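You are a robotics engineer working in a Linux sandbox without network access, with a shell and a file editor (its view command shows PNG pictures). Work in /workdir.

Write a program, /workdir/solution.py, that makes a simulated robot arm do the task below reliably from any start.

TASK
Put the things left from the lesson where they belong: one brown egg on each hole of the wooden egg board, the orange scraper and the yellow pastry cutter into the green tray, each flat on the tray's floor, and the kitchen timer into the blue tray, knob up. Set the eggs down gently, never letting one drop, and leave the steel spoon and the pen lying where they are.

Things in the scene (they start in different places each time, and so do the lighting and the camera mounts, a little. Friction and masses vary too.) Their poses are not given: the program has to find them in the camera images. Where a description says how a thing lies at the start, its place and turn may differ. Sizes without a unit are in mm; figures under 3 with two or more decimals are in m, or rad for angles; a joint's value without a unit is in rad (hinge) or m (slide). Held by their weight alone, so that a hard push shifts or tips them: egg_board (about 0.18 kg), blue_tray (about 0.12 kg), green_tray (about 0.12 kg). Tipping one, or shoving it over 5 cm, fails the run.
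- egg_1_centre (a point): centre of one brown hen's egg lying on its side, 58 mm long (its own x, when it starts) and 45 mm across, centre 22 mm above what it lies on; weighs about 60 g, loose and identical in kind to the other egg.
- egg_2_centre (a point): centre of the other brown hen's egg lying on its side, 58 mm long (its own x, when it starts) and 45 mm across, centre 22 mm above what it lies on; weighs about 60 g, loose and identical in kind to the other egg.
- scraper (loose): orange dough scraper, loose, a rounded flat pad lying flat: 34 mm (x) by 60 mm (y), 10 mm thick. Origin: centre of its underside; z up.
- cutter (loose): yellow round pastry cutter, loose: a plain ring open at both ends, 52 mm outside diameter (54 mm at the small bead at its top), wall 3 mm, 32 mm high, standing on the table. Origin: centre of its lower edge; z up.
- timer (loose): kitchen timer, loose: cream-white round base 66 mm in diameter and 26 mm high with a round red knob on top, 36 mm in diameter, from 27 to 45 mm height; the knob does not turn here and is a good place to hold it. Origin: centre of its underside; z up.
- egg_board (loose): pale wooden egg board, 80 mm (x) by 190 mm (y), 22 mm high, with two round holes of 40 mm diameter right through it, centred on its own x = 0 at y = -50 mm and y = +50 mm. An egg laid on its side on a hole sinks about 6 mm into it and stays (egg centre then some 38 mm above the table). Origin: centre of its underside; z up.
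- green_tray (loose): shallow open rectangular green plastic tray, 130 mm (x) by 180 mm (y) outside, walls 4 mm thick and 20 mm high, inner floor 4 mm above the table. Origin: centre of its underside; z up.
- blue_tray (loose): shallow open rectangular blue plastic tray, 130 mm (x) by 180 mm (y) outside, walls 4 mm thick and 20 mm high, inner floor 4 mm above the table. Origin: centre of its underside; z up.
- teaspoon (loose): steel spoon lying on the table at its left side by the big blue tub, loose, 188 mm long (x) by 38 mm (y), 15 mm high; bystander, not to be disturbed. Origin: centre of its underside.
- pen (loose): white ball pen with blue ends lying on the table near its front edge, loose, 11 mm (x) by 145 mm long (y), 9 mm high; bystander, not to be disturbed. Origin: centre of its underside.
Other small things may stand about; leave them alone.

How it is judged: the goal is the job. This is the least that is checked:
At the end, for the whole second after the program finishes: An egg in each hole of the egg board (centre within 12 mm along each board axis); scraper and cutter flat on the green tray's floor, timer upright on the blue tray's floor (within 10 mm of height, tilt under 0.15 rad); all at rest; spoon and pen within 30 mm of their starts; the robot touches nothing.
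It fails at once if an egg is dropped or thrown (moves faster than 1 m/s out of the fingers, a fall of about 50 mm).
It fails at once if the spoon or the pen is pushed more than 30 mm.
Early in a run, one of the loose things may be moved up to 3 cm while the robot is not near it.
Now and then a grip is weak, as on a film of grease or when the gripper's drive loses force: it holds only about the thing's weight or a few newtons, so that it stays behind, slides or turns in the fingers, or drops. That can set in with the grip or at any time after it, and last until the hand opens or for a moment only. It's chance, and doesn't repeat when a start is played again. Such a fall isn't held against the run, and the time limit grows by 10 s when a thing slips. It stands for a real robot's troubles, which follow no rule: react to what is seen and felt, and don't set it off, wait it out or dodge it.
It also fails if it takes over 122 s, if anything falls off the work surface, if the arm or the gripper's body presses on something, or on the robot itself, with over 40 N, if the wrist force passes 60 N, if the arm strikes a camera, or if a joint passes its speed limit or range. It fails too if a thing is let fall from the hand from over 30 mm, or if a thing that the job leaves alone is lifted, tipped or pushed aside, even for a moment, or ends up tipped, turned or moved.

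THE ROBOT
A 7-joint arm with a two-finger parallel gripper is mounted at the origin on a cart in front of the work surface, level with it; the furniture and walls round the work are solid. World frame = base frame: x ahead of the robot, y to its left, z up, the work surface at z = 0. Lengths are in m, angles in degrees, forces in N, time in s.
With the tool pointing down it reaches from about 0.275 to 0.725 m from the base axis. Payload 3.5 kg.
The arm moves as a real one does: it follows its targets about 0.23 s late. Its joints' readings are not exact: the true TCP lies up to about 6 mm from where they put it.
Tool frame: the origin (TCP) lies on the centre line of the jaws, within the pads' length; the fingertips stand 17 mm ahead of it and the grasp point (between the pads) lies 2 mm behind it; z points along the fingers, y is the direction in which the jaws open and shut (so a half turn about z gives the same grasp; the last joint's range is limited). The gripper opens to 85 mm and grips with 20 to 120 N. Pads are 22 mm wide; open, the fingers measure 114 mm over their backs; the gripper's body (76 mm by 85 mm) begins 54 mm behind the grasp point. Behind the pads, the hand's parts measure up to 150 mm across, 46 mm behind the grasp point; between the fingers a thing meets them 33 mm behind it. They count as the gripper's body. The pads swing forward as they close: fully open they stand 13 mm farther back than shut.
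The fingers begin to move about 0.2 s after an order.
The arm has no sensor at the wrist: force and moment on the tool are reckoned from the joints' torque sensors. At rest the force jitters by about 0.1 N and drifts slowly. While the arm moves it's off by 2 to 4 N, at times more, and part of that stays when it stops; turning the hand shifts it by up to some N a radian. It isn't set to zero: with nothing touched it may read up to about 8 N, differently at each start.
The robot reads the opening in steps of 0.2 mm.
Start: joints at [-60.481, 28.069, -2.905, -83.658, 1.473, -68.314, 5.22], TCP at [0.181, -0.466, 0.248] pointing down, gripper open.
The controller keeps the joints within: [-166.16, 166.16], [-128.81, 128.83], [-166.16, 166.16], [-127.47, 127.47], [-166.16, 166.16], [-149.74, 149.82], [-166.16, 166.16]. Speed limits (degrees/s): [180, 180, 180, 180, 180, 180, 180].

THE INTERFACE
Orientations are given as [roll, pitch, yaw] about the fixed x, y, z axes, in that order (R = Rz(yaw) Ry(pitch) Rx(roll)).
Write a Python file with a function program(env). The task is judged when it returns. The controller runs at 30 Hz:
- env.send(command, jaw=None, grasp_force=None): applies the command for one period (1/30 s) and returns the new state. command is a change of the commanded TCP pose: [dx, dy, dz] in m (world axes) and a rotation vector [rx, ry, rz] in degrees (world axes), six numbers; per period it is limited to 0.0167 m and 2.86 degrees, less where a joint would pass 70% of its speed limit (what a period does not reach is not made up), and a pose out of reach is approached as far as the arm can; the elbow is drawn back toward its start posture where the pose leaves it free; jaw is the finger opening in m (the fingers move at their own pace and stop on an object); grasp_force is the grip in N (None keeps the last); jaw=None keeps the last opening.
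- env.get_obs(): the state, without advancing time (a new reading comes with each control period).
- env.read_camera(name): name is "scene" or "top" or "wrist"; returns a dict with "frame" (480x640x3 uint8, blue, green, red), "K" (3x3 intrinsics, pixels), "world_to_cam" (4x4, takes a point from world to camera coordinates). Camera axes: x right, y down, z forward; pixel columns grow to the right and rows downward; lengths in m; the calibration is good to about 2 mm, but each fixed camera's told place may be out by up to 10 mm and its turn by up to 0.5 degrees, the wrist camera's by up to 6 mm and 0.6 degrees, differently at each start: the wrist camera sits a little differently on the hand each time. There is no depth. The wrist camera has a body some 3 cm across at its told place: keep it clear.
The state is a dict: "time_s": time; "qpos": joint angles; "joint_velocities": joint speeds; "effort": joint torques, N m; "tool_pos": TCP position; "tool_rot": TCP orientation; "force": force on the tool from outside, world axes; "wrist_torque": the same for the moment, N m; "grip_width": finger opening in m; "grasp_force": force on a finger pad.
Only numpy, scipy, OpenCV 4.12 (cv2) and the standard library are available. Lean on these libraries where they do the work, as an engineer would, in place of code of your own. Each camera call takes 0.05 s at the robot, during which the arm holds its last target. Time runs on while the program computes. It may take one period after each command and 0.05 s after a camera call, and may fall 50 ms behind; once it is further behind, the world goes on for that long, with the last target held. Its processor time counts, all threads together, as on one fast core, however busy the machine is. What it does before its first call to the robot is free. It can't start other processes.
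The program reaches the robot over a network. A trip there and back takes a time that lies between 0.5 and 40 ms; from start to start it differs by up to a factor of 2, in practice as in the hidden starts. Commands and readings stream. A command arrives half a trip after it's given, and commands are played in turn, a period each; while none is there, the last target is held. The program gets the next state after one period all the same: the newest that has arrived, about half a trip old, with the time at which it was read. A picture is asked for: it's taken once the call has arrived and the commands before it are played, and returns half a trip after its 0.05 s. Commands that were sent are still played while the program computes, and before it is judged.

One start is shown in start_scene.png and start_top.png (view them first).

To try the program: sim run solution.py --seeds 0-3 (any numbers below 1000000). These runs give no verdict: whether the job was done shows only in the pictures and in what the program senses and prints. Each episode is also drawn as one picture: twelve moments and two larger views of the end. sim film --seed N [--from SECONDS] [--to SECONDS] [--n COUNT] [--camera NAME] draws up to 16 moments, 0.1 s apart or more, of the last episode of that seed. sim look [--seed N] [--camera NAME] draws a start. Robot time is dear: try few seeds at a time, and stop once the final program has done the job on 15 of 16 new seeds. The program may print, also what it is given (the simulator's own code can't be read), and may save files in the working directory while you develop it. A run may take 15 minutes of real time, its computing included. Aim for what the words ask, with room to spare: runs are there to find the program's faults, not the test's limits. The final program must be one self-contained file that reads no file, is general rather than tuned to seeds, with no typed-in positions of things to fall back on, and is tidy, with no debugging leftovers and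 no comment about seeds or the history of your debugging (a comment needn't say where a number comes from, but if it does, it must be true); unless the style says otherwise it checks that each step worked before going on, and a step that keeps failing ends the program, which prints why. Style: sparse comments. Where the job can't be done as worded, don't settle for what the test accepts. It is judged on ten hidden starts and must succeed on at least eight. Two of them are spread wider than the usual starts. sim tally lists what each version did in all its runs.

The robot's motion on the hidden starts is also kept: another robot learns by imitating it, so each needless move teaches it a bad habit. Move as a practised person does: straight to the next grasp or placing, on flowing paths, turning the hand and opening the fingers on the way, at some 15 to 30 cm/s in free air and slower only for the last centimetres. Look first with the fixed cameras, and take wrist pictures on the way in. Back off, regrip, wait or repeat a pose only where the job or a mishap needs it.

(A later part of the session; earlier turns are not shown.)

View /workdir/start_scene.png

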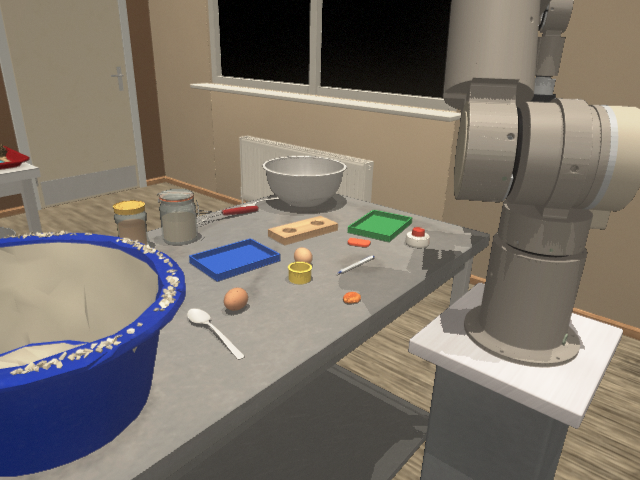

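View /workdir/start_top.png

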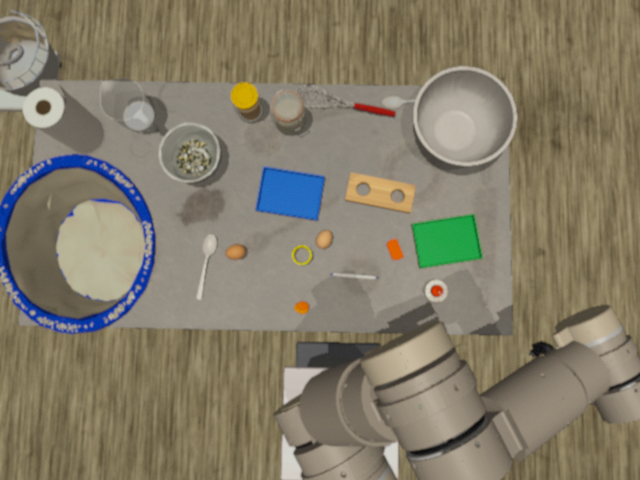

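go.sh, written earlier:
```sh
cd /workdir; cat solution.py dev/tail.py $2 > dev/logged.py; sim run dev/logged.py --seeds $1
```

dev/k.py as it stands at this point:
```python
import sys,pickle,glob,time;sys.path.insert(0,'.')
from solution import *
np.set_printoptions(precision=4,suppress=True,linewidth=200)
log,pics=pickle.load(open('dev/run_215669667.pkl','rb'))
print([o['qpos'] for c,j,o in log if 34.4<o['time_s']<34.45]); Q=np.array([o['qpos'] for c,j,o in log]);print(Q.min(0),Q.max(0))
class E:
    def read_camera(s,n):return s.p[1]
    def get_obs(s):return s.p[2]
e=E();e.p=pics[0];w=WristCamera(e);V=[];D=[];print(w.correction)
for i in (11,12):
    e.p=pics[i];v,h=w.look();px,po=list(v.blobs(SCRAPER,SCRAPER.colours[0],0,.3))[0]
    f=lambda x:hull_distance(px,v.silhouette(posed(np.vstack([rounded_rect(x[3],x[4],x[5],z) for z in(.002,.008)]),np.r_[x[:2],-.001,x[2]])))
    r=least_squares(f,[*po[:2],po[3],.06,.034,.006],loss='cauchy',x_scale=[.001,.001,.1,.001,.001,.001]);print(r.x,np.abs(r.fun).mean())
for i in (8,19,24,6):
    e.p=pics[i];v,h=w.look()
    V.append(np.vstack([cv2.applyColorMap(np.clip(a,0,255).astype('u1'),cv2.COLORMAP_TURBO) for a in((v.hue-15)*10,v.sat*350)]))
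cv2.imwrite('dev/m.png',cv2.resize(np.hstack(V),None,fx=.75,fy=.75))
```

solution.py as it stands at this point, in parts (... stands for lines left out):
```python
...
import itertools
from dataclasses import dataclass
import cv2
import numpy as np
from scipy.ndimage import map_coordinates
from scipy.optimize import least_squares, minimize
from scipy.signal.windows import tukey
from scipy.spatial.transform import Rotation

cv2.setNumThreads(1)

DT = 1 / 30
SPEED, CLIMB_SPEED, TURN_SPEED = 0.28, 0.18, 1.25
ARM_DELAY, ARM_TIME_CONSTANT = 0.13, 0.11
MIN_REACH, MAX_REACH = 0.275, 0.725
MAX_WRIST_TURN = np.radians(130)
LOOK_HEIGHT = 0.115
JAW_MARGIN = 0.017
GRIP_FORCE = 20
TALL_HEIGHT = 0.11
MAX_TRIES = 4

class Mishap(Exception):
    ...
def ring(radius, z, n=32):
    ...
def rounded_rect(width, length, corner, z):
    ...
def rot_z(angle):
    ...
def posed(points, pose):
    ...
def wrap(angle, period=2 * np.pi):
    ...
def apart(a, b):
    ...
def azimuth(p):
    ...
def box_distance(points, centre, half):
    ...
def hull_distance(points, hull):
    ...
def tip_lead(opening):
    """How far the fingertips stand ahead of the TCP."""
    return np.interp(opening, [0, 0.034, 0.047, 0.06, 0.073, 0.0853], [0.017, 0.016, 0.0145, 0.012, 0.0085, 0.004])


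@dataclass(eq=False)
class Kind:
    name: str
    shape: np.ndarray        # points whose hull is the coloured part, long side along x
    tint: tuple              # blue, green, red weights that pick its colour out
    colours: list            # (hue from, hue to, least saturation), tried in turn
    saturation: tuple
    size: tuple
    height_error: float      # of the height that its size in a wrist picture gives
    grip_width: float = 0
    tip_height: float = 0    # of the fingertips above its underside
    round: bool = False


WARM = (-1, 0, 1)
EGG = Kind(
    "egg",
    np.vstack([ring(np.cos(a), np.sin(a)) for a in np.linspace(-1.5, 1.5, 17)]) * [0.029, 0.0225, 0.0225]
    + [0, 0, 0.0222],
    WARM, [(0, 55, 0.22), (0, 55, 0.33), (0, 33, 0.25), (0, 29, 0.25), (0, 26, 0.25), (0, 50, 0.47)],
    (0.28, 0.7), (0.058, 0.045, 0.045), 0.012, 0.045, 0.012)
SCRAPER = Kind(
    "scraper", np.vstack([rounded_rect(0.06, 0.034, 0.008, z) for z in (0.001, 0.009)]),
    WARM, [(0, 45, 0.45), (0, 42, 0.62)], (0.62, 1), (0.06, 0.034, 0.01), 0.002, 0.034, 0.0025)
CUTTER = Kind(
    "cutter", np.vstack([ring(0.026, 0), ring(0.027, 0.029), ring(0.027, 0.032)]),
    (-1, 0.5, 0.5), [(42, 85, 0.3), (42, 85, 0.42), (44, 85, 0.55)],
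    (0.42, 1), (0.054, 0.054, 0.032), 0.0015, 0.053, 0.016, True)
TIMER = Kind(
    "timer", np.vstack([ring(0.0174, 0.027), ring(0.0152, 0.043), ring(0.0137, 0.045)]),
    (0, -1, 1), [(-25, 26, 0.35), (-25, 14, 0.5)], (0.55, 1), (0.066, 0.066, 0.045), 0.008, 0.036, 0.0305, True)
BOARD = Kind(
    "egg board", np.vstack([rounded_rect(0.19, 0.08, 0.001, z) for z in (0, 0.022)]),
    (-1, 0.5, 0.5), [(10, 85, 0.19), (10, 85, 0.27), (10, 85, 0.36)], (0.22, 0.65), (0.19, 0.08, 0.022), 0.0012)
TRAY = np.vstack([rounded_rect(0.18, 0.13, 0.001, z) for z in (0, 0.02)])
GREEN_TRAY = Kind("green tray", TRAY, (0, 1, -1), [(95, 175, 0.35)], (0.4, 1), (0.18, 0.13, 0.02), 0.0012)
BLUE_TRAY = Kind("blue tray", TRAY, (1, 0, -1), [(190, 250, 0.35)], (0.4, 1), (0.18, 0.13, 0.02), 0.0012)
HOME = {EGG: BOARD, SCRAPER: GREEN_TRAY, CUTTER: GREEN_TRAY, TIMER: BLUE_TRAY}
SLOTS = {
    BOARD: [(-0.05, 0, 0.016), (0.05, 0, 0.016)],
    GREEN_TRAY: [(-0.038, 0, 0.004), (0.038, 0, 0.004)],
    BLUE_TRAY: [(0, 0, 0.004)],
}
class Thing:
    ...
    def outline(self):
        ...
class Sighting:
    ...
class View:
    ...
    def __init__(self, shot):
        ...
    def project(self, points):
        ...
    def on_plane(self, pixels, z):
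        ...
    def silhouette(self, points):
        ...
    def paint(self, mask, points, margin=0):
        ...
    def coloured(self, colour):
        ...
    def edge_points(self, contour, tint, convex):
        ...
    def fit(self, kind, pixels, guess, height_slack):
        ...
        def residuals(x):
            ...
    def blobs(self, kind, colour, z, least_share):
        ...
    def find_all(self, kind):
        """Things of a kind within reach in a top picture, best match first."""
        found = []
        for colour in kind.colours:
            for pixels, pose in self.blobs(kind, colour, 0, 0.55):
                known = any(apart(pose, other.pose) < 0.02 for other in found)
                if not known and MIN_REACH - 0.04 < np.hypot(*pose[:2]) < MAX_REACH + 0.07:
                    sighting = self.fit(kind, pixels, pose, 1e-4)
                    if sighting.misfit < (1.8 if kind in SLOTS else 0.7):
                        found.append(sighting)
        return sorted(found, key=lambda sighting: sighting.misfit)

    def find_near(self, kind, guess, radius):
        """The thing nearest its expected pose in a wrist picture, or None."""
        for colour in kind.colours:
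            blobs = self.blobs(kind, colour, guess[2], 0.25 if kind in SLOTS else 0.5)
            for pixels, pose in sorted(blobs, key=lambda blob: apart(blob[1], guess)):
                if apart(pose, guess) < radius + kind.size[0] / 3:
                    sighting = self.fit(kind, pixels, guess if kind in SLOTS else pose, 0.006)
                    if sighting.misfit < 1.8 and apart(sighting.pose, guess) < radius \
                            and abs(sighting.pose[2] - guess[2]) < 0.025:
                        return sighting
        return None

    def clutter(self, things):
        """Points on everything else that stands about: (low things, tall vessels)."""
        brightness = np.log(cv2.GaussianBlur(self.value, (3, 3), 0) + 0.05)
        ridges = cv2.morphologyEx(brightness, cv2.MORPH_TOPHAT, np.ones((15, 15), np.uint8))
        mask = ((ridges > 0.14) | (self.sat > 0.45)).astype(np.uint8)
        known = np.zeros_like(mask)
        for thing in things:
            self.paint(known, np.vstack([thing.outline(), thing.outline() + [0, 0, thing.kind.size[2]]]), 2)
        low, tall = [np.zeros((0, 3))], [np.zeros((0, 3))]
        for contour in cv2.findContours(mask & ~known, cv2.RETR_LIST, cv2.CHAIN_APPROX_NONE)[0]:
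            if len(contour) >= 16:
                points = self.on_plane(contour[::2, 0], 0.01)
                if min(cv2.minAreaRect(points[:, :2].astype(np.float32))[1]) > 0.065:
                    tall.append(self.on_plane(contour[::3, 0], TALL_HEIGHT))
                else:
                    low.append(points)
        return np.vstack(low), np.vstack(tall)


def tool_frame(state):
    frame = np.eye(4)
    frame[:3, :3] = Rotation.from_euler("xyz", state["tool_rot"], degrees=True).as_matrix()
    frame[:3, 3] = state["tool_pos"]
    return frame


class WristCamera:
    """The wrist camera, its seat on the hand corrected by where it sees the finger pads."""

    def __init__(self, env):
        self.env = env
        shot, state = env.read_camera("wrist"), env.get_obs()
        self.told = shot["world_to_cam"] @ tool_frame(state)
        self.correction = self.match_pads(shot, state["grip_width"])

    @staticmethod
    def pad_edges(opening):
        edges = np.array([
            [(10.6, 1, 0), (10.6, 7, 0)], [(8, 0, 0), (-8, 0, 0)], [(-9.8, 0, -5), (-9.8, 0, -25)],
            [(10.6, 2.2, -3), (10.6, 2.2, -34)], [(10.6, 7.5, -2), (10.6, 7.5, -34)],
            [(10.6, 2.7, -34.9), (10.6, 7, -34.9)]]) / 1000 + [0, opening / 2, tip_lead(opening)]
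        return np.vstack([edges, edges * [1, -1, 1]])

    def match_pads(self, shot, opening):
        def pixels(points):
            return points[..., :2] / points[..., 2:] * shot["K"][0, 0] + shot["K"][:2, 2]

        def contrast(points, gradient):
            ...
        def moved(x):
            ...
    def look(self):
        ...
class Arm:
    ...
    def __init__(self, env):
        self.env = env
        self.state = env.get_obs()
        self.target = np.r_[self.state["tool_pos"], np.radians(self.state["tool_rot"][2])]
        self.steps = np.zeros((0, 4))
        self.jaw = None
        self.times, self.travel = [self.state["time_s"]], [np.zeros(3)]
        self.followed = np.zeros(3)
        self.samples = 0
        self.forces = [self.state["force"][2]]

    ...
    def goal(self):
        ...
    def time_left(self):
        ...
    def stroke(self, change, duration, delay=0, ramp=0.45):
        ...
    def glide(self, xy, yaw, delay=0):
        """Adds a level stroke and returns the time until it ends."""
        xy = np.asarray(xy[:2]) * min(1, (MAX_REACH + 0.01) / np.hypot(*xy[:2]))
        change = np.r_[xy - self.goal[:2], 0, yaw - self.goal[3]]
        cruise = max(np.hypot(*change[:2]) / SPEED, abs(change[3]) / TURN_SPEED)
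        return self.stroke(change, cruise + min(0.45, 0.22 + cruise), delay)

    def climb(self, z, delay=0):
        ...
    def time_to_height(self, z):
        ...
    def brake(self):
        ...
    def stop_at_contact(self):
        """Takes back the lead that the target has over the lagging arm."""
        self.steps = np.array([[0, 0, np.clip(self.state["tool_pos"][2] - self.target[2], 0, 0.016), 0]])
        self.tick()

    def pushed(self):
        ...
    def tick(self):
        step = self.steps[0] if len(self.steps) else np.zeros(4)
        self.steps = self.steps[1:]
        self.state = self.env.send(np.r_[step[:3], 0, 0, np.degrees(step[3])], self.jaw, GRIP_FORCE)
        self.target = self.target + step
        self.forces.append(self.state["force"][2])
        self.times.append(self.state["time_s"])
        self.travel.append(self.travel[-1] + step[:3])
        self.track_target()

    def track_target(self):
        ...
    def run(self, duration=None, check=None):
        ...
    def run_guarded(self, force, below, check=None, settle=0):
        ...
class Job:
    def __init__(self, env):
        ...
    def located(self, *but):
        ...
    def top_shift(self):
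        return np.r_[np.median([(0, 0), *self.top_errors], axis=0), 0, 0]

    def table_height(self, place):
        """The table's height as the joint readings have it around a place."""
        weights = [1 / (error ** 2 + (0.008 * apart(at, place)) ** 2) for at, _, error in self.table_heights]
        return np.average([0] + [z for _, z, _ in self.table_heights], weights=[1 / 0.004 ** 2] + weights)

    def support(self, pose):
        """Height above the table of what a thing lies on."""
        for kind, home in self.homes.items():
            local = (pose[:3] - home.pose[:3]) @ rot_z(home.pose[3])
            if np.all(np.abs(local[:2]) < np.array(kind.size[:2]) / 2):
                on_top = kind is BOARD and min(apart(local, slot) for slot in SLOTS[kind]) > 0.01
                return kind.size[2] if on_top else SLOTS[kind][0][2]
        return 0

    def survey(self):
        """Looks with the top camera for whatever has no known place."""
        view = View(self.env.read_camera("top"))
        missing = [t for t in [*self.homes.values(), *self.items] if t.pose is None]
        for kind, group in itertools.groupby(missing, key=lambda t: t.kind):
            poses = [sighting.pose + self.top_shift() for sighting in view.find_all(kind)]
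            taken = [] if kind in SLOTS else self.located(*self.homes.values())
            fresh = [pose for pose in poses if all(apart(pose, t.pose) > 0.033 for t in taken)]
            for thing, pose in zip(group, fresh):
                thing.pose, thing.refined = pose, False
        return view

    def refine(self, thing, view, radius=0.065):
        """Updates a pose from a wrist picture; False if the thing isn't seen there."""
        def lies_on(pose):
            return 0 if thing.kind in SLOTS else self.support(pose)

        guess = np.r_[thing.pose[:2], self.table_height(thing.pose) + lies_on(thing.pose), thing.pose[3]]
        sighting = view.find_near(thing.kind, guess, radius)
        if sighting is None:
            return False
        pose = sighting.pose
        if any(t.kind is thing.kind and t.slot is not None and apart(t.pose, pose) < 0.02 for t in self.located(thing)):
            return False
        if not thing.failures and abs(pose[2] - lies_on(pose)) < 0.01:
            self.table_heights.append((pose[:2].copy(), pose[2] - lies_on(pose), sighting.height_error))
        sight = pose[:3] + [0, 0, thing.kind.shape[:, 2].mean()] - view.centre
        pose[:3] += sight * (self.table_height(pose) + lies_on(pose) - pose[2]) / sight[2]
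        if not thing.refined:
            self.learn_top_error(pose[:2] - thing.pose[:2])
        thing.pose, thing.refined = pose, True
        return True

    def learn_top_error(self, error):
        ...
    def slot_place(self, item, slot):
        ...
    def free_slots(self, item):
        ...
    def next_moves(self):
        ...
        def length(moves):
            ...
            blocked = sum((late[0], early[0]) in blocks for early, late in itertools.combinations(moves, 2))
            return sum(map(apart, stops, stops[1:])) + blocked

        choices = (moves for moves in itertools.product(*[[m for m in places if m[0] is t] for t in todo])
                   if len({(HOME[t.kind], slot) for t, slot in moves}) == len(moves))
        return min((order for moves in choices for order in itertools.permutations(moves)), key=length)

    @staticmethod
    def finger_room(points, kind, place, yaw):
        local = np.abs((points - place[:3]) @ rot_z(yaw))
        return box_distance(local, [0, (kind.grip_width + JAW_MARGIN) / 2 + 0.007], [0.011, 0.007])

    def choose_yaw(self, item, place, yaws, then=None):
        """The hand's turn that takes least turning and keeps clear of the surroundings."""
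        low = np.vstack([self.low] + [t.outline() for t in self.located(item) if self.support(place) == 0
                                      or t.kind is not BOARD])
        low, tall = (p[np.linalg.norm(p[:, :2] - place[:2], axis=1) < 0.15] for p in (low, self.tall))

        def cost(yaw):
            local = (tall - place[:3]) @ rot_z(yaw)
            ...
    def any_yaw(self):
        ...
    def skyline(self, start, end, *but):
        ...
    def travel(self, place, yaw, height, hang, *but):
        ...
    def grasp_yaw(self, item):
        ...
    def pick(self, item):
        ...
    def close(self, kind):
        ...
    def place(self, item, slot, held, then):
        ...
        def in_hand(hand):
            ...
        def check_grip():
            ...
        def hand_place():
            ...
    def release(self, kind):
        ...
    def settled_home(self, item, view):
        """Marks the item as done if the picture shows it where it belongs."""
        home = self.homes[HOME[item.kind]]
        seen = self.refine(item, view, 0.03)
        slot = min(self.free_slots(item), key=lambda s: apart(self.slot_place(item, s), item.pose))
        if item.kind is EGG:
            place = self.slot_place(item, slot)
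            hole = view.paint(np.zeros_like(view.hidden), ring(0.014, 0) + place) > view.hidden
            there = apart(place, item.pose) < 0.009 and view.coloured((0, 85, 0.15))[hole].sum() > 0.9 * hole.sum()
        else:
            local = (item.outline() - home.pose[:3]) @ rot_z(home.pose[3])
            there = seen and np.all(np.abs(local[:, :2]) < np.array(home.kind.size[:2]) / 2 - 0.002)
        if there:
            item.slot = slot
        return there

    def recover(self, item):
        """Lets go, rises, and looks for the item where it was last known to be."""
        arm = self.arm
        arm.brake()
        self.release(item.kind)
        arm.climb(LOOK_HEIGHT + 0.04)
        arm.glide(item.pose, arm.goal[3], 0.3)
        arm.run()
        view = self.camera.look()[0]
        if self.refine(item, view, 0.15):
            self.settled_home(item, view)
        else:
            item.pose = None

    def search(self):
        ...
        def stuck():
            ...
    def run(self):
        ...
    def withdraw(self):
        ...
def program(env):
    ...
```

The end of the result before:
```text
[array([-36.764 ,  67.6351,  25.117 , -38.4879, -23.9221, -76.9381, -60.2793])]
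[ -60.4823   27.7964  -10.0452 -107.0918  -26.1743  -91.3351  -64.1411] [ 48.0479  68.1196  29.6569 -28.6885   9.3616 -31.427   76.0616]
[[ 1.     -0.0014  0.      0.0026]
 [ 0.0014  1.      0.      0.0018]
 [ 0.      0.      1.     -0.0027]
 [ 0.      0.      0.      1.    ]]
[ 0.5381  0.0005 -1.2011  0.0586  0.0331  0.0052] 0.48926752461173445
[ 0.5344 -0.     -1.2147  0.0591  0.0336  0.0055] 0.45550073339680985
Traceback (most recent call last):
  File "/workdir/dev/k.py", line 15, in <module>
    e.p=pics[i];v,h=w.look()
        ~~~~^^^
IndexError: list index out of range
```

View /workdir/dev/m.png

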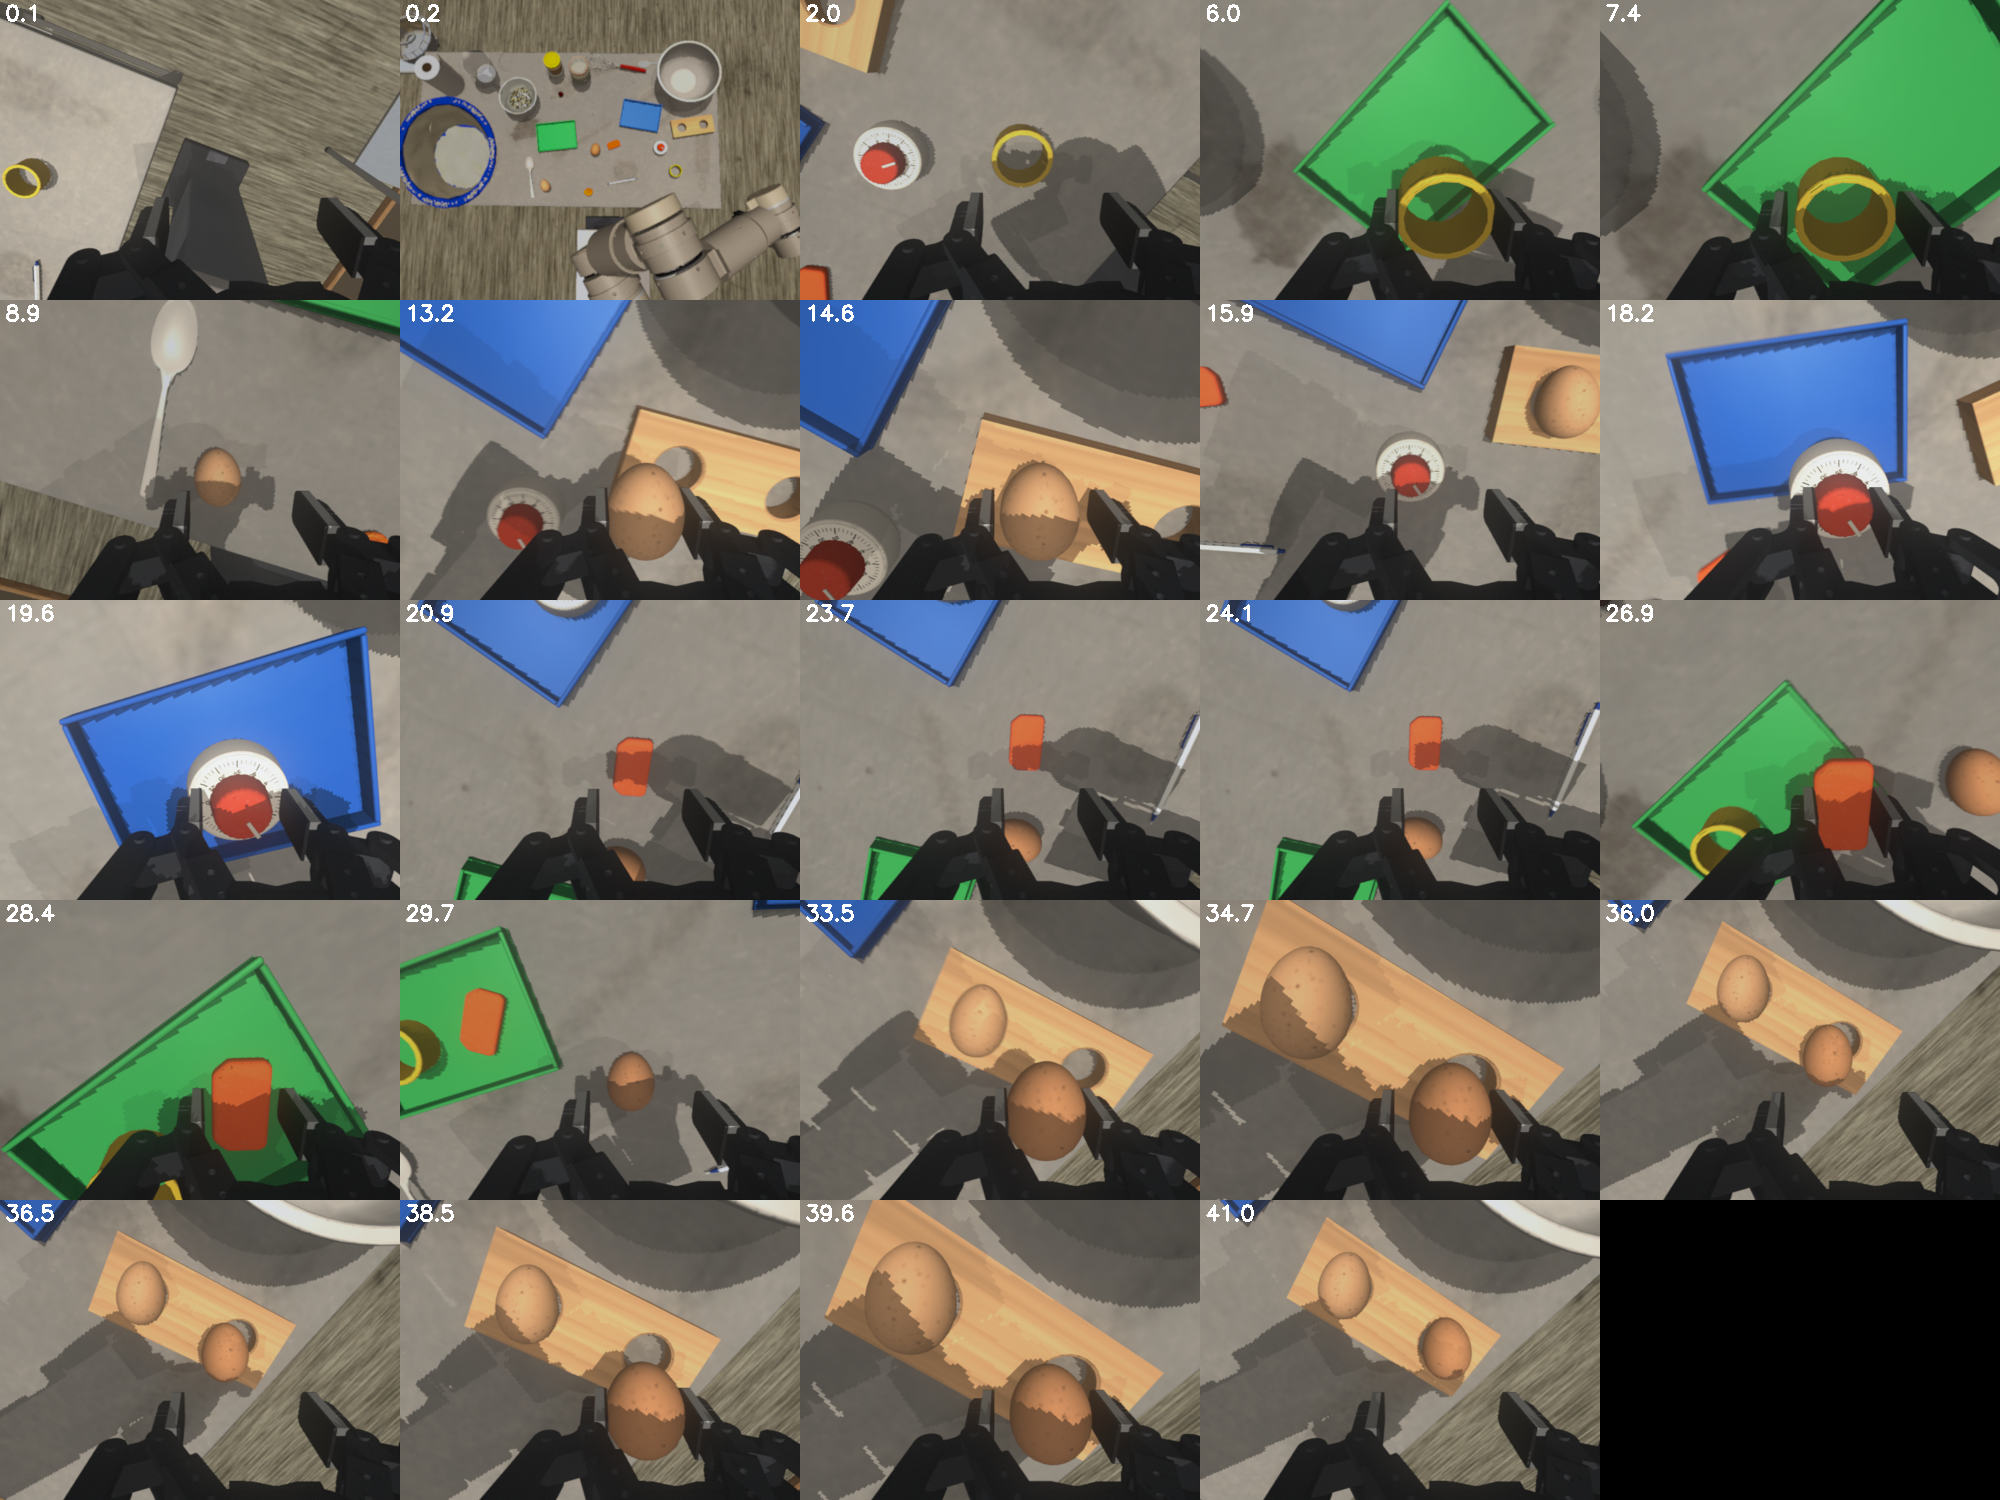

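```bash
cd /workdir; sed -i 's/(8,19,24,6)/(8,19,23,6)/' dev/k.py; cat >> dev/k.py <<'E'
P=np.array([o['tool_pos'] for c,j,o in log]);r2=(P[:,:2]**2).sum(1)
r=least_squares(lambda x:r2+(P[:,2]+x[0])**2-x[1]-x[2]*np.cos(np.radians(Q[:,3])+x[3]),[.05,.3,.3,0]);print(r.x,np.sqrt(r.x[1]+r.x[2]),abs(r.fun).max())
print(np.c_[P,Q][::200])
E
python3 dev/k.py
```

View /workdir/dev/m.png

```text
[array([-36.764 ,  67.6351,  25.117 , -38.4879, -23.9221, -76.9381, -60.2793])]
[ -60.4823   27.7964  -10.0452 -107.0918  -26.1743  -91.3351  -64.1411] [ 48.0479  68.1196  29.6569 -28.6885   9.3616 -31.427   76.0616]
[[ 1.     -0.0014  0.      0.0026]
 [ 0.0014  1.      0.      0.0018]
 [ 0.      0.      1.     -0.0027]
 [ 0.      0.      0.      1.    ]]
[ 0.5381  0.0005 -1.2011  0.0586  0.0331  0.0052] 0.48926752461173445
[ 0.5344 -0.     -1.2147  0.0591  0.0336  0.0055] 0.45550073339680985
[ 0.007   0.354   0.2941 -0.2278] 0.8050918936476378 0.023500760469937314
[[  0.1805  -0.4632   0.2461 -60.4808  28.0696  -2.805  -84.0297   1.5302 -68.3119   5.2197]
 [  0.5692   0.3014   0.0339  29.4273  57.4517   7.1533 -65.9983  -7.2692 -56.883   76.0616]
 [  0.6144  -0.3126   0.042  -27.4439  61.9547  12.4964 -53.2461 -11.9923 -65.7684 -40.4691]
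 [  0.5393  -0.0015   0.091   11.6544  46.7263 -10.0273 -82.9829   9.3381 -50.7759  67.3196]
 [  0.5794   0.2263   0.0221  22.37    55.5824   7.8278 -72.7446  -8.2182 -52.2345  61.5417]
 [  0.6136  -0.4031   0.045  -36.4856  67.8947  24.6058 -38.1027 -23.3225 -77.0749 -60.5403]]
```

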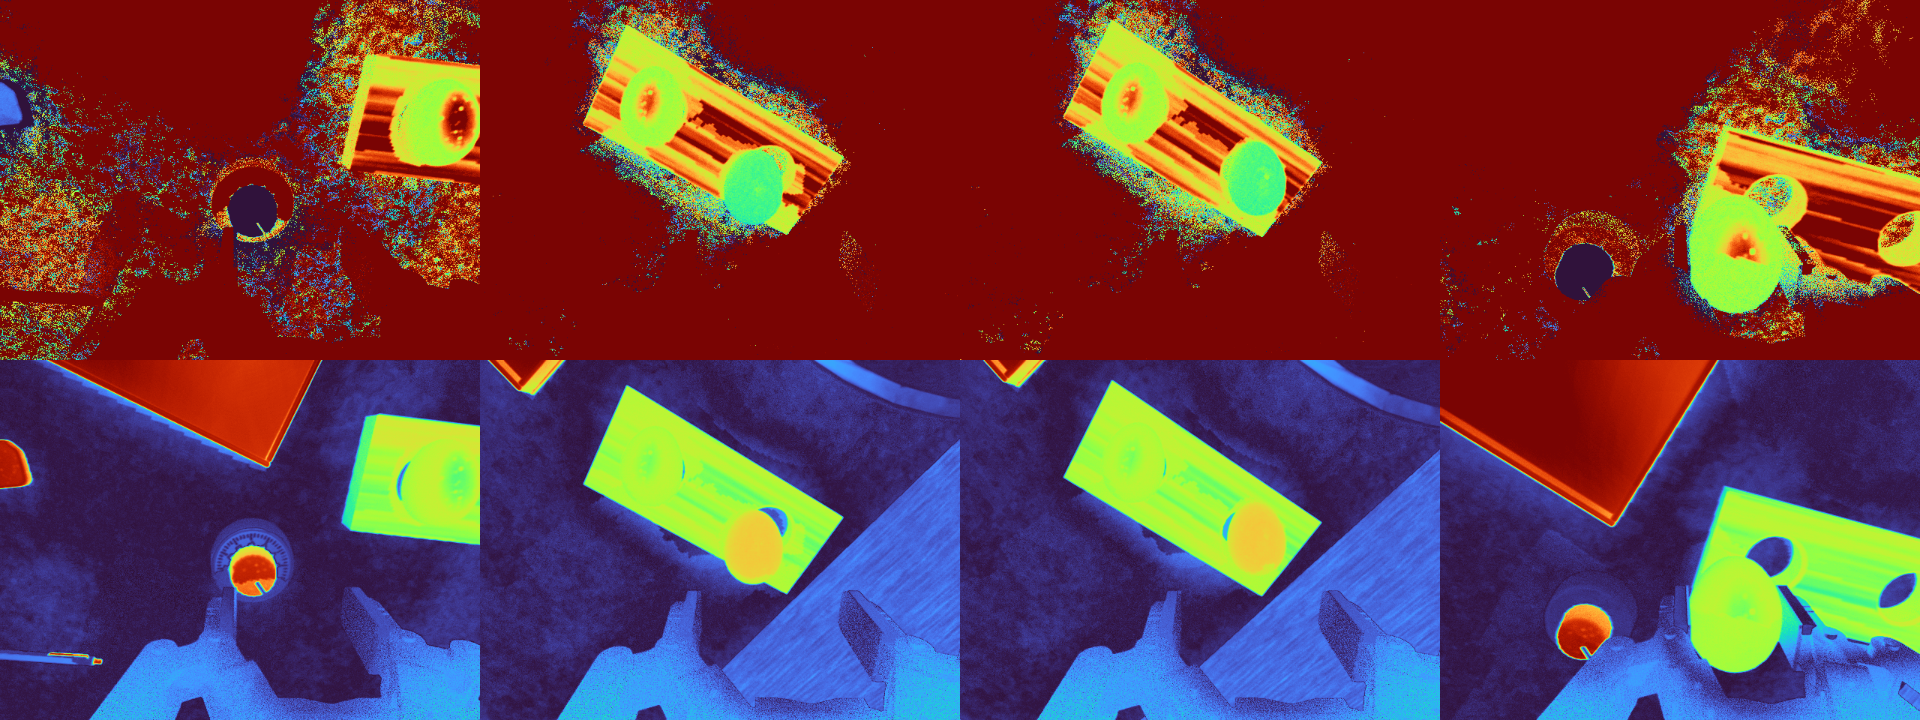

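```bash
cd /workdir; python3 - <<'E'
s=open('solution.py').read()
def R(a,b):
    global s
    assert a in s,a
    s=s.replace(a,b)
R("rounded_rect(0.06, 0.034, 0.008, z) for z in (0.001, 0.009)","rounded_rect(0.0588, 0.0333, 0.0053, z) for z in (0.002, 0.008)")
R("0.002, 0.034, 0.0025)","0.003, 0.0335, 0.0045)");R("0.012, 0.045, 0.012)","0.02, 0.0435, 0.013)");R("0.036, 0.0305, True","0.0345, 0.0315, True");R("0.053, 0.016, True","0.0525, 0.016, True")
R("[(0, 55, 0.22), (0, 55, 0.33), (0, 33, 0.25), (0, 29, 0.25), (0, 26, 0.25), (0, 50, 0.47)]","[(0, 62, 0.22), (0, 62, 0.33), (0, 36, 0.3), (0, 50, 0.47)]")
R("(MAX_REACH + 0.01) / np","(MAX_REACH + EXTRA_REACH) / np");R("< MAX_REACH + 0.07","< MAX_REACH + EXTRA_REACH")
R("MAX_WRIST_TURN =","EXTRA_REACH, HAND_LENGTH = 0.085, 0.42\nMAX_WRIST_TURN =")
R("""        self.state = self.env.send(np.r_[step[:3], 0, 0, np.degrees(step[3])], self.jaw, GRIP_FORCE)
        self.target = self.target + step
""","""        self.target = self.target + step
        before, self.attitude = self.attitude, self.attitude_at(self.target)
        turn = (self.attitude * before.inv()).as_rotvec(degrees=True)
        self.state = self.env.send(np.r_[step[:3], turn], self.jaw, GRIP_FORCE)
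""")
R("""        self.steps = np.zeros((0, 4))
        self.jaw""","""        self.attitude = self.attitude_at(self.target)
        self.steps = np.zeros((0, 4))
        self.jaw""")
R("""    @property
    def goal(""",'''    @staticmethod
    def attitude_at(pose):
        """The hand's turn from pointing down: it leans outward where the arm alone would not reach."""
        lean = max(0, np.hypot(*pose[:2]) - MAX_REACH) / HAND_LENGTH
        return Rotation.from_rotvec(-lean * rot_z(azimuth(pose))[:, 1]) * Rotation.from_euler("z", pose[3])

    @property
    def goal(''')
R("np.clip(self.state[\"tool_pos\"][2] - self.target[2], 0, 0.016), 0]])","np.clip(self.state[\"tool_pos\"][2] - self.target[2] + 0.0005, 0, 0.016), 0]])")
R("    def clutter(",'''    def find_egg_by_edges(self, guess, radius, level, avoid):
        """For an egg seen against the board, which has its colour. level gives the height it would lie at."""
        grey = np.log(cv2.GaussianBlur(self.image[..., 1], (0, 0), 2) + 0.05)
        down, right = (slope * (self.hidden == 0) for slope in np.gradient(grey))
        warm = self.coloured((0, 70, 0.2)) | (self.hidden > 0)
        axes = np.array([0.0285, 0.022, 0.022])

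        def sample(image, pixels):
            return cv2.remap(image.astype(np.float32), pixels.astype(np.float32), None, cv2.INTER_LINEAR)

        def best_around(middle, span, step, yaws):
            grid = middle[:2] + np.mgrid[-span:span:step, -span:span:step].reshape(2, -1).T
            for other in avoid:
                grid = grid[np.linalg.norm(grid - other[:2], axis=1) > 0.035]
            centres = np.c_[grid, level(grid) + axes[2]]
            for yaw in yaws:
                stretch = rot_z(yaw) * axes
                sight = np.linalg.solve(stretch, centres.mean(0) - self.centre)
                limb = ring(1, 0)[:, :2] @ np.linalg.svd(sight[None])[2][1:] @ stretch.T
                pixels = self.project((centres[:, None] + limb).reshape(-1, 3)).reshape(len(centres), -1, 2)
                along = np.roll(pixels, 1, 1) - np.roll(pixels, -1, 1)
                along /= np.linalg.norm(along, axis=2, keepdims=True)
                gx, gy = sample(right, pixels), sample(down, pixels)
                match = (gx * along[..., 1] - gy * along[..., 0]) ** 2 / (gx ** 2 + gy ** 2 + 0.004 ** 2)
                filled = sample(warm, 0.7 * pixels + 0.3 * pixels.mean(1, keepdims=True)).mean(1) > 0.9
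                score = (match ** 2).mean(1) * filled
                yield score.max(), *(centres[score.argmax()] - [0, 0, axes[2]]), yaw

        _, *pose = max(best_around(guess, radius, radius / 20, np.radians(np.arange(0, 180, 30))))
        score, *pose = max(best_around(np.array(pose), 0.007, 0.001, np.radians(np.arange(0, 180, 10))))
        self.score = score
        return Sighting(np.array(pose), 1, 1) if score > 0.6 else None

    def clutter(''')
a=s.index("    def support(");b=s.index("    def survey(")
s=s[:a]+'''    def support(self, places):
        """Height above the table of what a thing would lie on, at one place or at many."""
        xy = np.asarray(places)[..., :2]
        height = np.zeros(xy.shape[:-1])
        for kind, home in self.homes.items():
            local = np.abs((xy - home.pose[:2]) @ rot_z(home.pose[3])[:2, :2])
            *slot, floor = SLOTS[kind][-1]
            if kind is BOARD:
                floor = np.where(np.linalg.norm(local - slot, axis=-1) < 0.01, floor, kind.size[2])
            height += floor * np.all(local < np.array(kind.size[:2]) / 2, axis=-1)
        return height

'''+s[b:]
R("""        if sighting is None:
            return False
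        pose = sighting.pose
        if any(t.kind is thing.kind and t.slot is not None and apart(t.pose, pose) < 0.02 for t in self.located(thing)):
            return False
""","""        if sighting is None and thing.kind is EGG and by_edges:
            sighting = view.find_egg_by_edges(guess, min(radius, 0.08), level, others)
        if sighting is None:
            return False
        pose = sighting.pose
""")
R("""        guess = np.r_[thing.pose[:2], self.table_height(thing.pose) + lies_on(thing.pose), thing.pose[3]]
        sighting = view.find_near(thing.kind, guess, radius)
""","""        def level(places):
            return self.table_height(thing.pose) + lies_on(places)

        guess = np.r_[thing.pose[:2], level(thing.pose), thing.pose[3]]
        others = [] if thing.kind in SLOTS else [t.pose for t in self.located(thing, *self.homes.values())]
        sighting = view.find_near(thing.kind, guess, radius, others)
""")
R("radius=0.065):","radius=0.065, by_edges=True):");R("self.refine(item, view, 0.03)","item.kind is not EGG and self.refine(item, view, 0.03)");R(", by_edges=True","");R(" and by_edges","")
R("def find_near(self, kind, guess, radius):","def find_near(self, kind, guess, radius, avoid):")
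R("if apart(pose, guess) < radius + kind.size[0] / 3:","if apart(pose, guess) < radius + kind.size[0] / 3 and all(apart(pose, p) > 0.025 for p in avoid):")
R("(self.table_height(pose) + lies_on(pose) - pose[2])","(level(pose) - pose[2])")
R("arm.climb(LOOK_HEIGHT + 0.04)","arm.climb(LOOK_HEIGHT)")
open('solution.py','w').write(s)
E
cat > dev/k.py <<'E'
import sys,pickle,glob,time;sys.path.insert(0,'.')
from solution import *
np.set_printoptions(precision=4,suppress=True,linewidth=200)
log,pics=pickle.load(open('dev/run_215669667.pkl','rb'))
class E:
    def read_camera(s,n):return s.p[1]
    def get_obs(s):return s.p[2]
e=E();e.p=pics[0];w=WristCamera(e)
A,B=np.array([.615,-.313,0,0]),np.array([.63,-.41,0,0])
for i,g,av,z in [(8,A,B,.016),(17,A,B,.016),(19,A,B,.016),(23,A,B,.016),(19,B,A,.022),(23,B,A,.016),(19,A,A,.02),(8,A,A,.02),(5,np.array([.35,.3,0,0]),A,0),(2,A,A*0,.02),(11,np.array([.53,0,0,0]),A,0),(2,np.array([.42,-.28,0,0]),A,0)]:
    e.p=pics[i];v,h=w.look();t=time.time();r=v.find_egg_by_edges(g+[.02,.01,0,0],.065,lambda p:np.full(len(p),z),[av]);print(i,v.score,r,time.time()-t)
E
python3 dev/k.py
cat >> dev/tail.py <<'E'
        L=_E.log;w=[i for i in range(12,len(L)) if L[i][1]==0 and L[i-12][1]==0 and L[i][2]['grasp_force']<12 and L[i][2]['grip_width']>.025 and abs(L[i][2]['grip_width']-L[i-1][2]['grip_width'])<.002]
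        if w:print('WEAK',[round(L[i][2]['time_s'],1) for i in w[::3]])
E
sed -i 's/^        self.score = score$//;' solution.py; python3 - <<'E'
s=open('/workdir/solution.py').read();s=s.replace("180, 10))))\n\n","180, 10))))\n");open('/workdir/solution.py','w').write(s)
E
sh dev/go.sh 7-10
```

```text
8 0.8325191825714927 Sighting(pose=array([ 0.6155, -0.3062,  0.016 ,  0.5236]), misfit=1, height_error=1) 0.047338247299194336
17 0.96082160970697 Sighting(pose=array([ 0.6155, -0.3105,  0.016 ,  0.3491]), misfit=1, height_error=1) 0.04237055778503418
19 0.8808566407188578 Sighting(pose=array([ 0.6165, -0.3105,  0.016 ,  0.5236]), misfit=1, height_error=1) 0.04580259323120117
23 0.8854429318575937 Sighting(pose=array([ 0.6145, -0.3085,  0.016 ,  0.3491]), misfit=1, height_error=1) 0.04317903518676758
19 0.8532902155154399 Sighting(pose=array([ 0.6145, -0.401 ,  0.022 ,  0.8727]), misfit=1, height_error=1) 0.043027639389038086
23 0.8927978118769798 Sighting(pose=array([ 0.6328, -0.415 ,  0.016 ,  0.8727]), misfit=1, height_error=1) 0.04200100898742676
19 0.5033673324933751 None 0.0364985466003418
8 0.4855756554365194 None 0.03705906867980957
5 0.7051950444145949 Sighting(pose=array([0.3475, 0.309 , 0.    , 0.3491]), misfit=1, height_error=1) 0.04292798042297363
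2 0.28754061712124274 None 0.04188418388366699
11 0.6483126694576553 Sighting(pose=array([ 0.5445, -0.0053,  0.    ,  1.9199]), misfit=1, height_error=1) 0.04655170440673828
2 0.0 None 0.04365348815917969
seed 7: ran (29.34 s, 0.11 s of it while the program computed)
  peaks (forces smoothed over 0.04 s; joint_speed as a share of its limit): {'wrist_N': 19.47, 'joint_speed': 0.36}
  printed:
      1.65 find_near timer at [ 0.4351 -0.3992  0.0035] d=[-4.4 -4.1  3.5] misfit 0.32 herr 8.1
      2.40 run_guarded False dz=7.2
      2.83 close w=32.4 err=[-0.1 -1.   1.1]
      4.50 find_near blue tray at [ 0.6692 -0.2803 -0.0014] d=[21.   3.5 -2. ] misfit 0.93 herr 2.3
      5.62 run_guarded True dz=1.8
      5.95 find_near timer at [ 0.6588 -0.28    0.0063] d=[2.4 0.4 3. ] misfit 0.69 herr 11.0
      7.23 find_near scraper at [ 0.5309 -0.1559  0.0014] d=[-0.7 -3.8  1.9] misfit 0.36 herr 3.2
      8.12 run_guarded False dz=5.9
      8.55 close w=32.7 err=[-0.7 -0.5 -0.2]
      10.32 find_near green tray at [ 0.6643  0.1947 -0.0016] d=[ 2.6 -2.2 -1.9] misfit 0.15 herr 1.2
      11.32 run_guarded True dz=1.7
      11.66 find_near scraper at [0.6484 0.1598 0.0063] d=[2.  1.2 3.4] misfit 0.42 herr 3.0
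      12.87 find_near cutter at [ 0.5029  0.1118 -0.0005] d=[ 1.2  1.3 -0.3] misfit 0.35 herr 1.7
      13.68 run_guarded False dz=5.4
      14.11 close w=50.3 err=[-1.3 -0.4 -1.6]
      15.34 find_near green tray at [ 0.6635  0.195  -0.0009] d=[-0.8  0.3 -0.2] misfit 0.24 herr 1.3
      16.38 run_guarded True dz=1.1
      16.72 find_near cutter at [0.657  0.2341 0.0034] d=[1.3 0.1 0.2] misfit 0.58 herr 1.8
      17.86 find_near egg at [ 0.5305  0.2435 -0.0054] d=[-0.6  0.5 -4.8] misfit 0.63 herr 25.4
      18.67 run_guarded False dz=5.6
      19.10 close w=41.7 err=[-0.6 -0.4 -1.2]
      20.67 find_near egg board at [ 0.69   -0.0454  0.0005] d=[-3.8 -2.9  0.9] misfit 1.03 herr 3.0
      21.78 run_guarded True dz=-1.0
      23.33 find_near egg at [ 0.5748 -0.0466 -0.0024] d=[-1.6 -1.6 -2.1] misfit 0.65 herr 26.2
      24.15 run_guarded False dz=5.4
      24.58 close w=42.5 err=[-0.6 -0.7 -0.6]
      25.58 find_near egg board NONE
    The wrist camera did not make out the egg board.
      26.70 run_guarded True dz=-0.5
    Everything is put away.
    /workdir/dev/run_216017617.pkl
seed 8: ran (31.58 s, 0.08 s of it while the program computed)
  peaks (forces smoothed over 0.04 s; joint_speed as a share of its limit): {'wrist_N': 20.24, 'joint_speed': 0.31}
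  printed:
      1.49 find_near egg at [ 0.3504 -0.3007 -0.0094] d=[ 1.7  3.1 -9.4] misfit 0.56 herr 22.3
      2.38 run_guarded False dz=7.6
      2.84 close w=41.7 err=[-2.  -0.9  1.5]
      4.71 find_near egg board at [ 0.6688 -0.0261 -0.    ] d=[18.9  5.9  0.3] misfit 0.27 herr 1.3
      5.96 run_guarded True dz=-0.7
      7.84 find_near timer at [0.465  0.0079 0.0013] d=[0.4 1.8 1.4] misfit 0.32 herr 8.1
      8.58 run_guarded False dz=5.4
      9.02 close w=33.0 err=[-3.  -1.2 -1.4]
      10.52 find_near blue tray at [ 0.6435  0.2144 -0.0014] d=[ 0.7  1.9 -1.4] misfit 0.18 herr 1.2
      11.53 run_guarded True dz=1.7
      11.87 find_near timer at [0.6318 0.2131 0.0062] d=[ 2.5 -0.4  3.2] misfit 0.54 herr 8.7
      13.28 find_near egg at [ 0.4057  0.2766 -0.0032] d=[-0.8  1.4 -2.6] misfit 0.59 herr 23.7
      14.17 run_guarded False dz=5.9
      14.60 close w=42.5 err=[-1.6 -1.  -1.4]
      16.47 find_near egg board at [ 0.6668 -0.0258 -0.0016] d=[-2.   0.3 -1.3] misfit 0.24 herr 1.4
      17.51 run_guarded True dz=0.1
      19.52 find_near cutter at [ 0.4417  0.1354 -0.001 ] d=[ 0.1  0.6 -0.1] misfit 0.40 herr 1.7
      20.34 run_guarded False dz=5.8
      20.77 close w=51.6 err=[-2.1 -1.5 -1.9]
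      22.61 find_near green tray at [ 0.5666 -0.2413 -0.0013] d=[-0.4 -3.3 -0.6] misfit 0.13 herr 11.8
      23.66 run_guarded True dz=0.5
      23.99 find_near cutter at [ 0.5735 -0.205   0.0035] d=[ 1.6 -0.5  0.2] misfit 0.58 herr 1.8
      25.20 find_near scraper at [ 0.4663 -0.0999  0.0002] d=[ 0.6 -0.5  1. ] misfit 0.47 herr 3.2
      26.08 run_guarded False dz=5.6
      26.52 close w=32.7 err=[-1.1 -1.  -1.7]
      27.78 find_near green tray at [ 0.5673 -0.2415 -0.0016] d=[ 0.5 -0.6 -1. ] misfit 0.41 herr 1.3
      28.83 run_guarded True dz=0.9
      29.17 find_near scraper at [ 0.561  -0.2796  0.0059] d=[1.5 0.1 2.9] misfit 0.73 herr 4.4
    Everything is put away.
    /workdir/dev/run_216038162.pkl
seed 9: ran (33.72 s, 0.1 s of it while the program computed)
  peaks (forces smoothed over 0.04 s; joint_speed as a share of its limit): {'wrist_N': 21.95, 'joint_speed': 0.44}
  printed:
      1.85 find_near cutter at [ 0.4183 -0.2786 -0.0009] d=[-6.4 -7.9 -0.9] misfit 0.51 herr 1.8
      2.73 run_guarded False dz=6.6
      3.16 close w=51.8 err=[-1.9 -1.   0.2]
      5.86 find_near green tray at [ 0.5761  0.2643 -0.0013] d=[-3.  -0.2 -0.9] misfit 0.26 herr 1.3
      6.91 run_guarded True dz=0.9
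      7.24 find_near cutter at [0.5687 0.302  0.0033] d=[-0.2  0.8  0.5] misfit 0.46 herr 1.5
      8.78 find_near egg at [ 0.3433  0.306  -0.0097] d=[-4.9 -1.2 -8.8] misfit 0.56 herr 22.5
      9.67 run_guarded False dz=4.5
      10.10 close w=41.7 err=[-1.  -0.5 -2. ]
      13.07 find_near egg board at [ 0.6234 -0.3617 -0.0007] d=[-0.9 -3.6  0.1] misfit 0.31 herr 12.0
      14.07 run_guarded True dz=0.2
      15.69 find_near timer at [ 0.5229 -0.2111  0.0005] d=[-1.1 -1.4  1.3] misfit 0.42 herr 8.1
      16.43 run_guarded False dz=4.3
      16.87 close w=33.4 err=[-0.8 -1.1 -0.9]
      18.00 find_near blue tray at [ 0.6752 -0.124  -0.001 ] d=[ 0.7 -1.8 -0.2] misfit 0.36 herr 1.2
      19.05 run_guarded True dz=0.5
      19.38 find_near timer at [ 0.6633 -0.1233  0.0057] d=[ 1.6 -0.7  2.6] misfit 0.87 herr 13.9
      20.66 find_near scraper at [ 0.5378  0.0007 -0.002 ] d=[-0.4 -0.2 -1.1] misfit 0.48 herr 3.3
      21.54 run_guarded False dz=5.6
      21.98 close w=32.7 err=[-0.8 -0.6 -0.8]
      23.48 find_near green tray at [ 0.5758  0.2648 -0.0013] d=[-0.3  0.6 -0.2] misfit 0.14 herr 1.3
      24.58 run_guarded True dz=0.2
      24.92 find_near scraper at [0.5807 0.2257 0.0051] d=[ 1.2 -0.4  2.2] misfit 0.46 herr 3.0
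      26.20 find_near egg at [ 0.4964  0.1026 -0.0058] d=[-16.1  19.6  -4.9] misfit 0.62 herr 24.9
      27.14 run_guarded False dz=5.2
      27.57 close w=42.5 err=[-2.  -1.  -1.6]
      30.01 find_near egg board at [ 0.6222 -0.3619  0.0005] d=[-1.2 -0.2  1.4] misfit 0.50 herr 1.4
      31.09 run_guarded True dz=-0.7
    Everything is put away.
    /workdir/dev/run_216034447.pkl
seed 10: ran (36.58 s, 0.13 s of it while the program computed)
  peaks (forces smoothed over 0.04 s; joint_speed as a share of its limit): {'wrist_N': 22.69, 'joint_speed': 0.45}
  printed:
      1.77 find_near timer at [ 0.4419 -0.3884  0.0031] d=[  4.2 -11.3   3.1] misfit 0.33 herr 8.1
      2.52 run_guarded False dz=7.7
      2.99 close w=32.4 err=[-0.5 -2.   2.1]
      4.12 find_near blue tray at [ 0.5987 -0.3323 -0.0009] d=[-11.2   4.4  -1.5] misfit 0.21 herr 1.3
      5.25 run_guarded True dz=1.7
      5.58 find_near timer at [ 0.5875 -0.334   0.0064] d=[ 1.2 -1.   3.1] misfit 0.62 herr 9.9
      6.94 find_near egg at [ 0.5029 -0.1624 -0.0028] d=[ 4.5 -7.6 -2.3] misfit 0.57 herr 23.0
      7.78 run_guarded False dz=7.8
      8.24 close w=42.5 err=[-0.3 -0.5  0.9]
      10.47 find_near egg board at [ 0.5601  0.3534 -0.0035] d=[ 2.9 -1.4 -3.6] misfit 0.89 herr 15.2
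      11.61 run_guarded True dz=-0.7
      13.30 find_near cutter at [ 0.4957  0.1556 -0.0003] d=[ 1.5  2.8 -0.2] misfit 0.47 herr 1.7
      14.12 run_guarded False dz=6.4
      14.59 close w=51.6 err=[-1.6 -0.5 -0.7]
    cutter, 15.2 s: it slipped out of the fingers
      16.46 find_near cutter at [ 0.4954  0.1544 -0.0004] d=[-0.6  0.9 -0.1] misfit 0.40 herr 1.7
      16.46 find_near cutter at [ 0.4954  0.1544 -0.0004] d=[-0.   0.  -0.1] misfit 0.40 herr 1.7
      17.08 find_near cutter at [ 0.4954  0.1544 -0.0001] d=[-0.   0.   0.2] misfit 0.44 herr 1.7
      17.92 run_guarded False dz=7.1
      18.38 close w=51.1 err=[-0.5 -0.3  0.1]
      20.18 find_near green tray at [ 0.666  -0.112  -0.0015] d=[-0.1 -1.7 -1.1] misfit 0.12 herr 1.5
      21.25 run_guarded True dz=1.3
      21.58 find_near cutter at [ 0.6538 -0.0742  0.004 ] d=[1.3 0.1 1. ] misfit 0.50 herr 1.6
      22.88 find_near egg at [ 0.5539  0.0511 -0.0064] d=[-0.2  0.9 -5.7] misfit 0.67 herr 26.8
      23.70 run_guarded False dz=6.7
      24.17 close w=41.7 err=[-1.2 -0.8 -0.6]
      25.97 find_near egg board at [0.5606 0.352  0.0011] d=[-0.5  0.9  1.5] misfit 0.08 herr 1.6
      27.19 run_guarded True dz=-1.8
      29.23 find_near scraper at [0.3943 0.2322 0.0015] d=[-0.7  4.3  1.5] misfit 0.49 herr 3.3
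      30.12 run_guarded False dz=6.0
      30.59 close w=32.7 err=[-0.5 -0.9 -1.3]
      32.79 find_near green tray at [ 0.667  -0.1122 -0.0012] d=[ 1.  -0.5 -0.4] misfit 0.11 herr 1.3
      33.82 run_guarded True dz=1.8
      34.15 find_near scraper at [ 0.6563 -0.1511  0.0063] d=[0.7 0.4 3.3] misfit 0.78 herr 4.8
    Everything is put away.
    /workdir/dev/run_216049992.pkl
    WEAK [14.8, 14.9, 15.0, 15.1]
seed 7 drawn, picture: /workdir/pics/film_11_7.png
seed 8 drawn, picture: /workdir/pics/film_11_8.png
seed 9 drawn, picture: /workdir/pics/film_11_9.png
seed 10 drawn, picture: /workdir/pics/film_11_10.png
4 run
```

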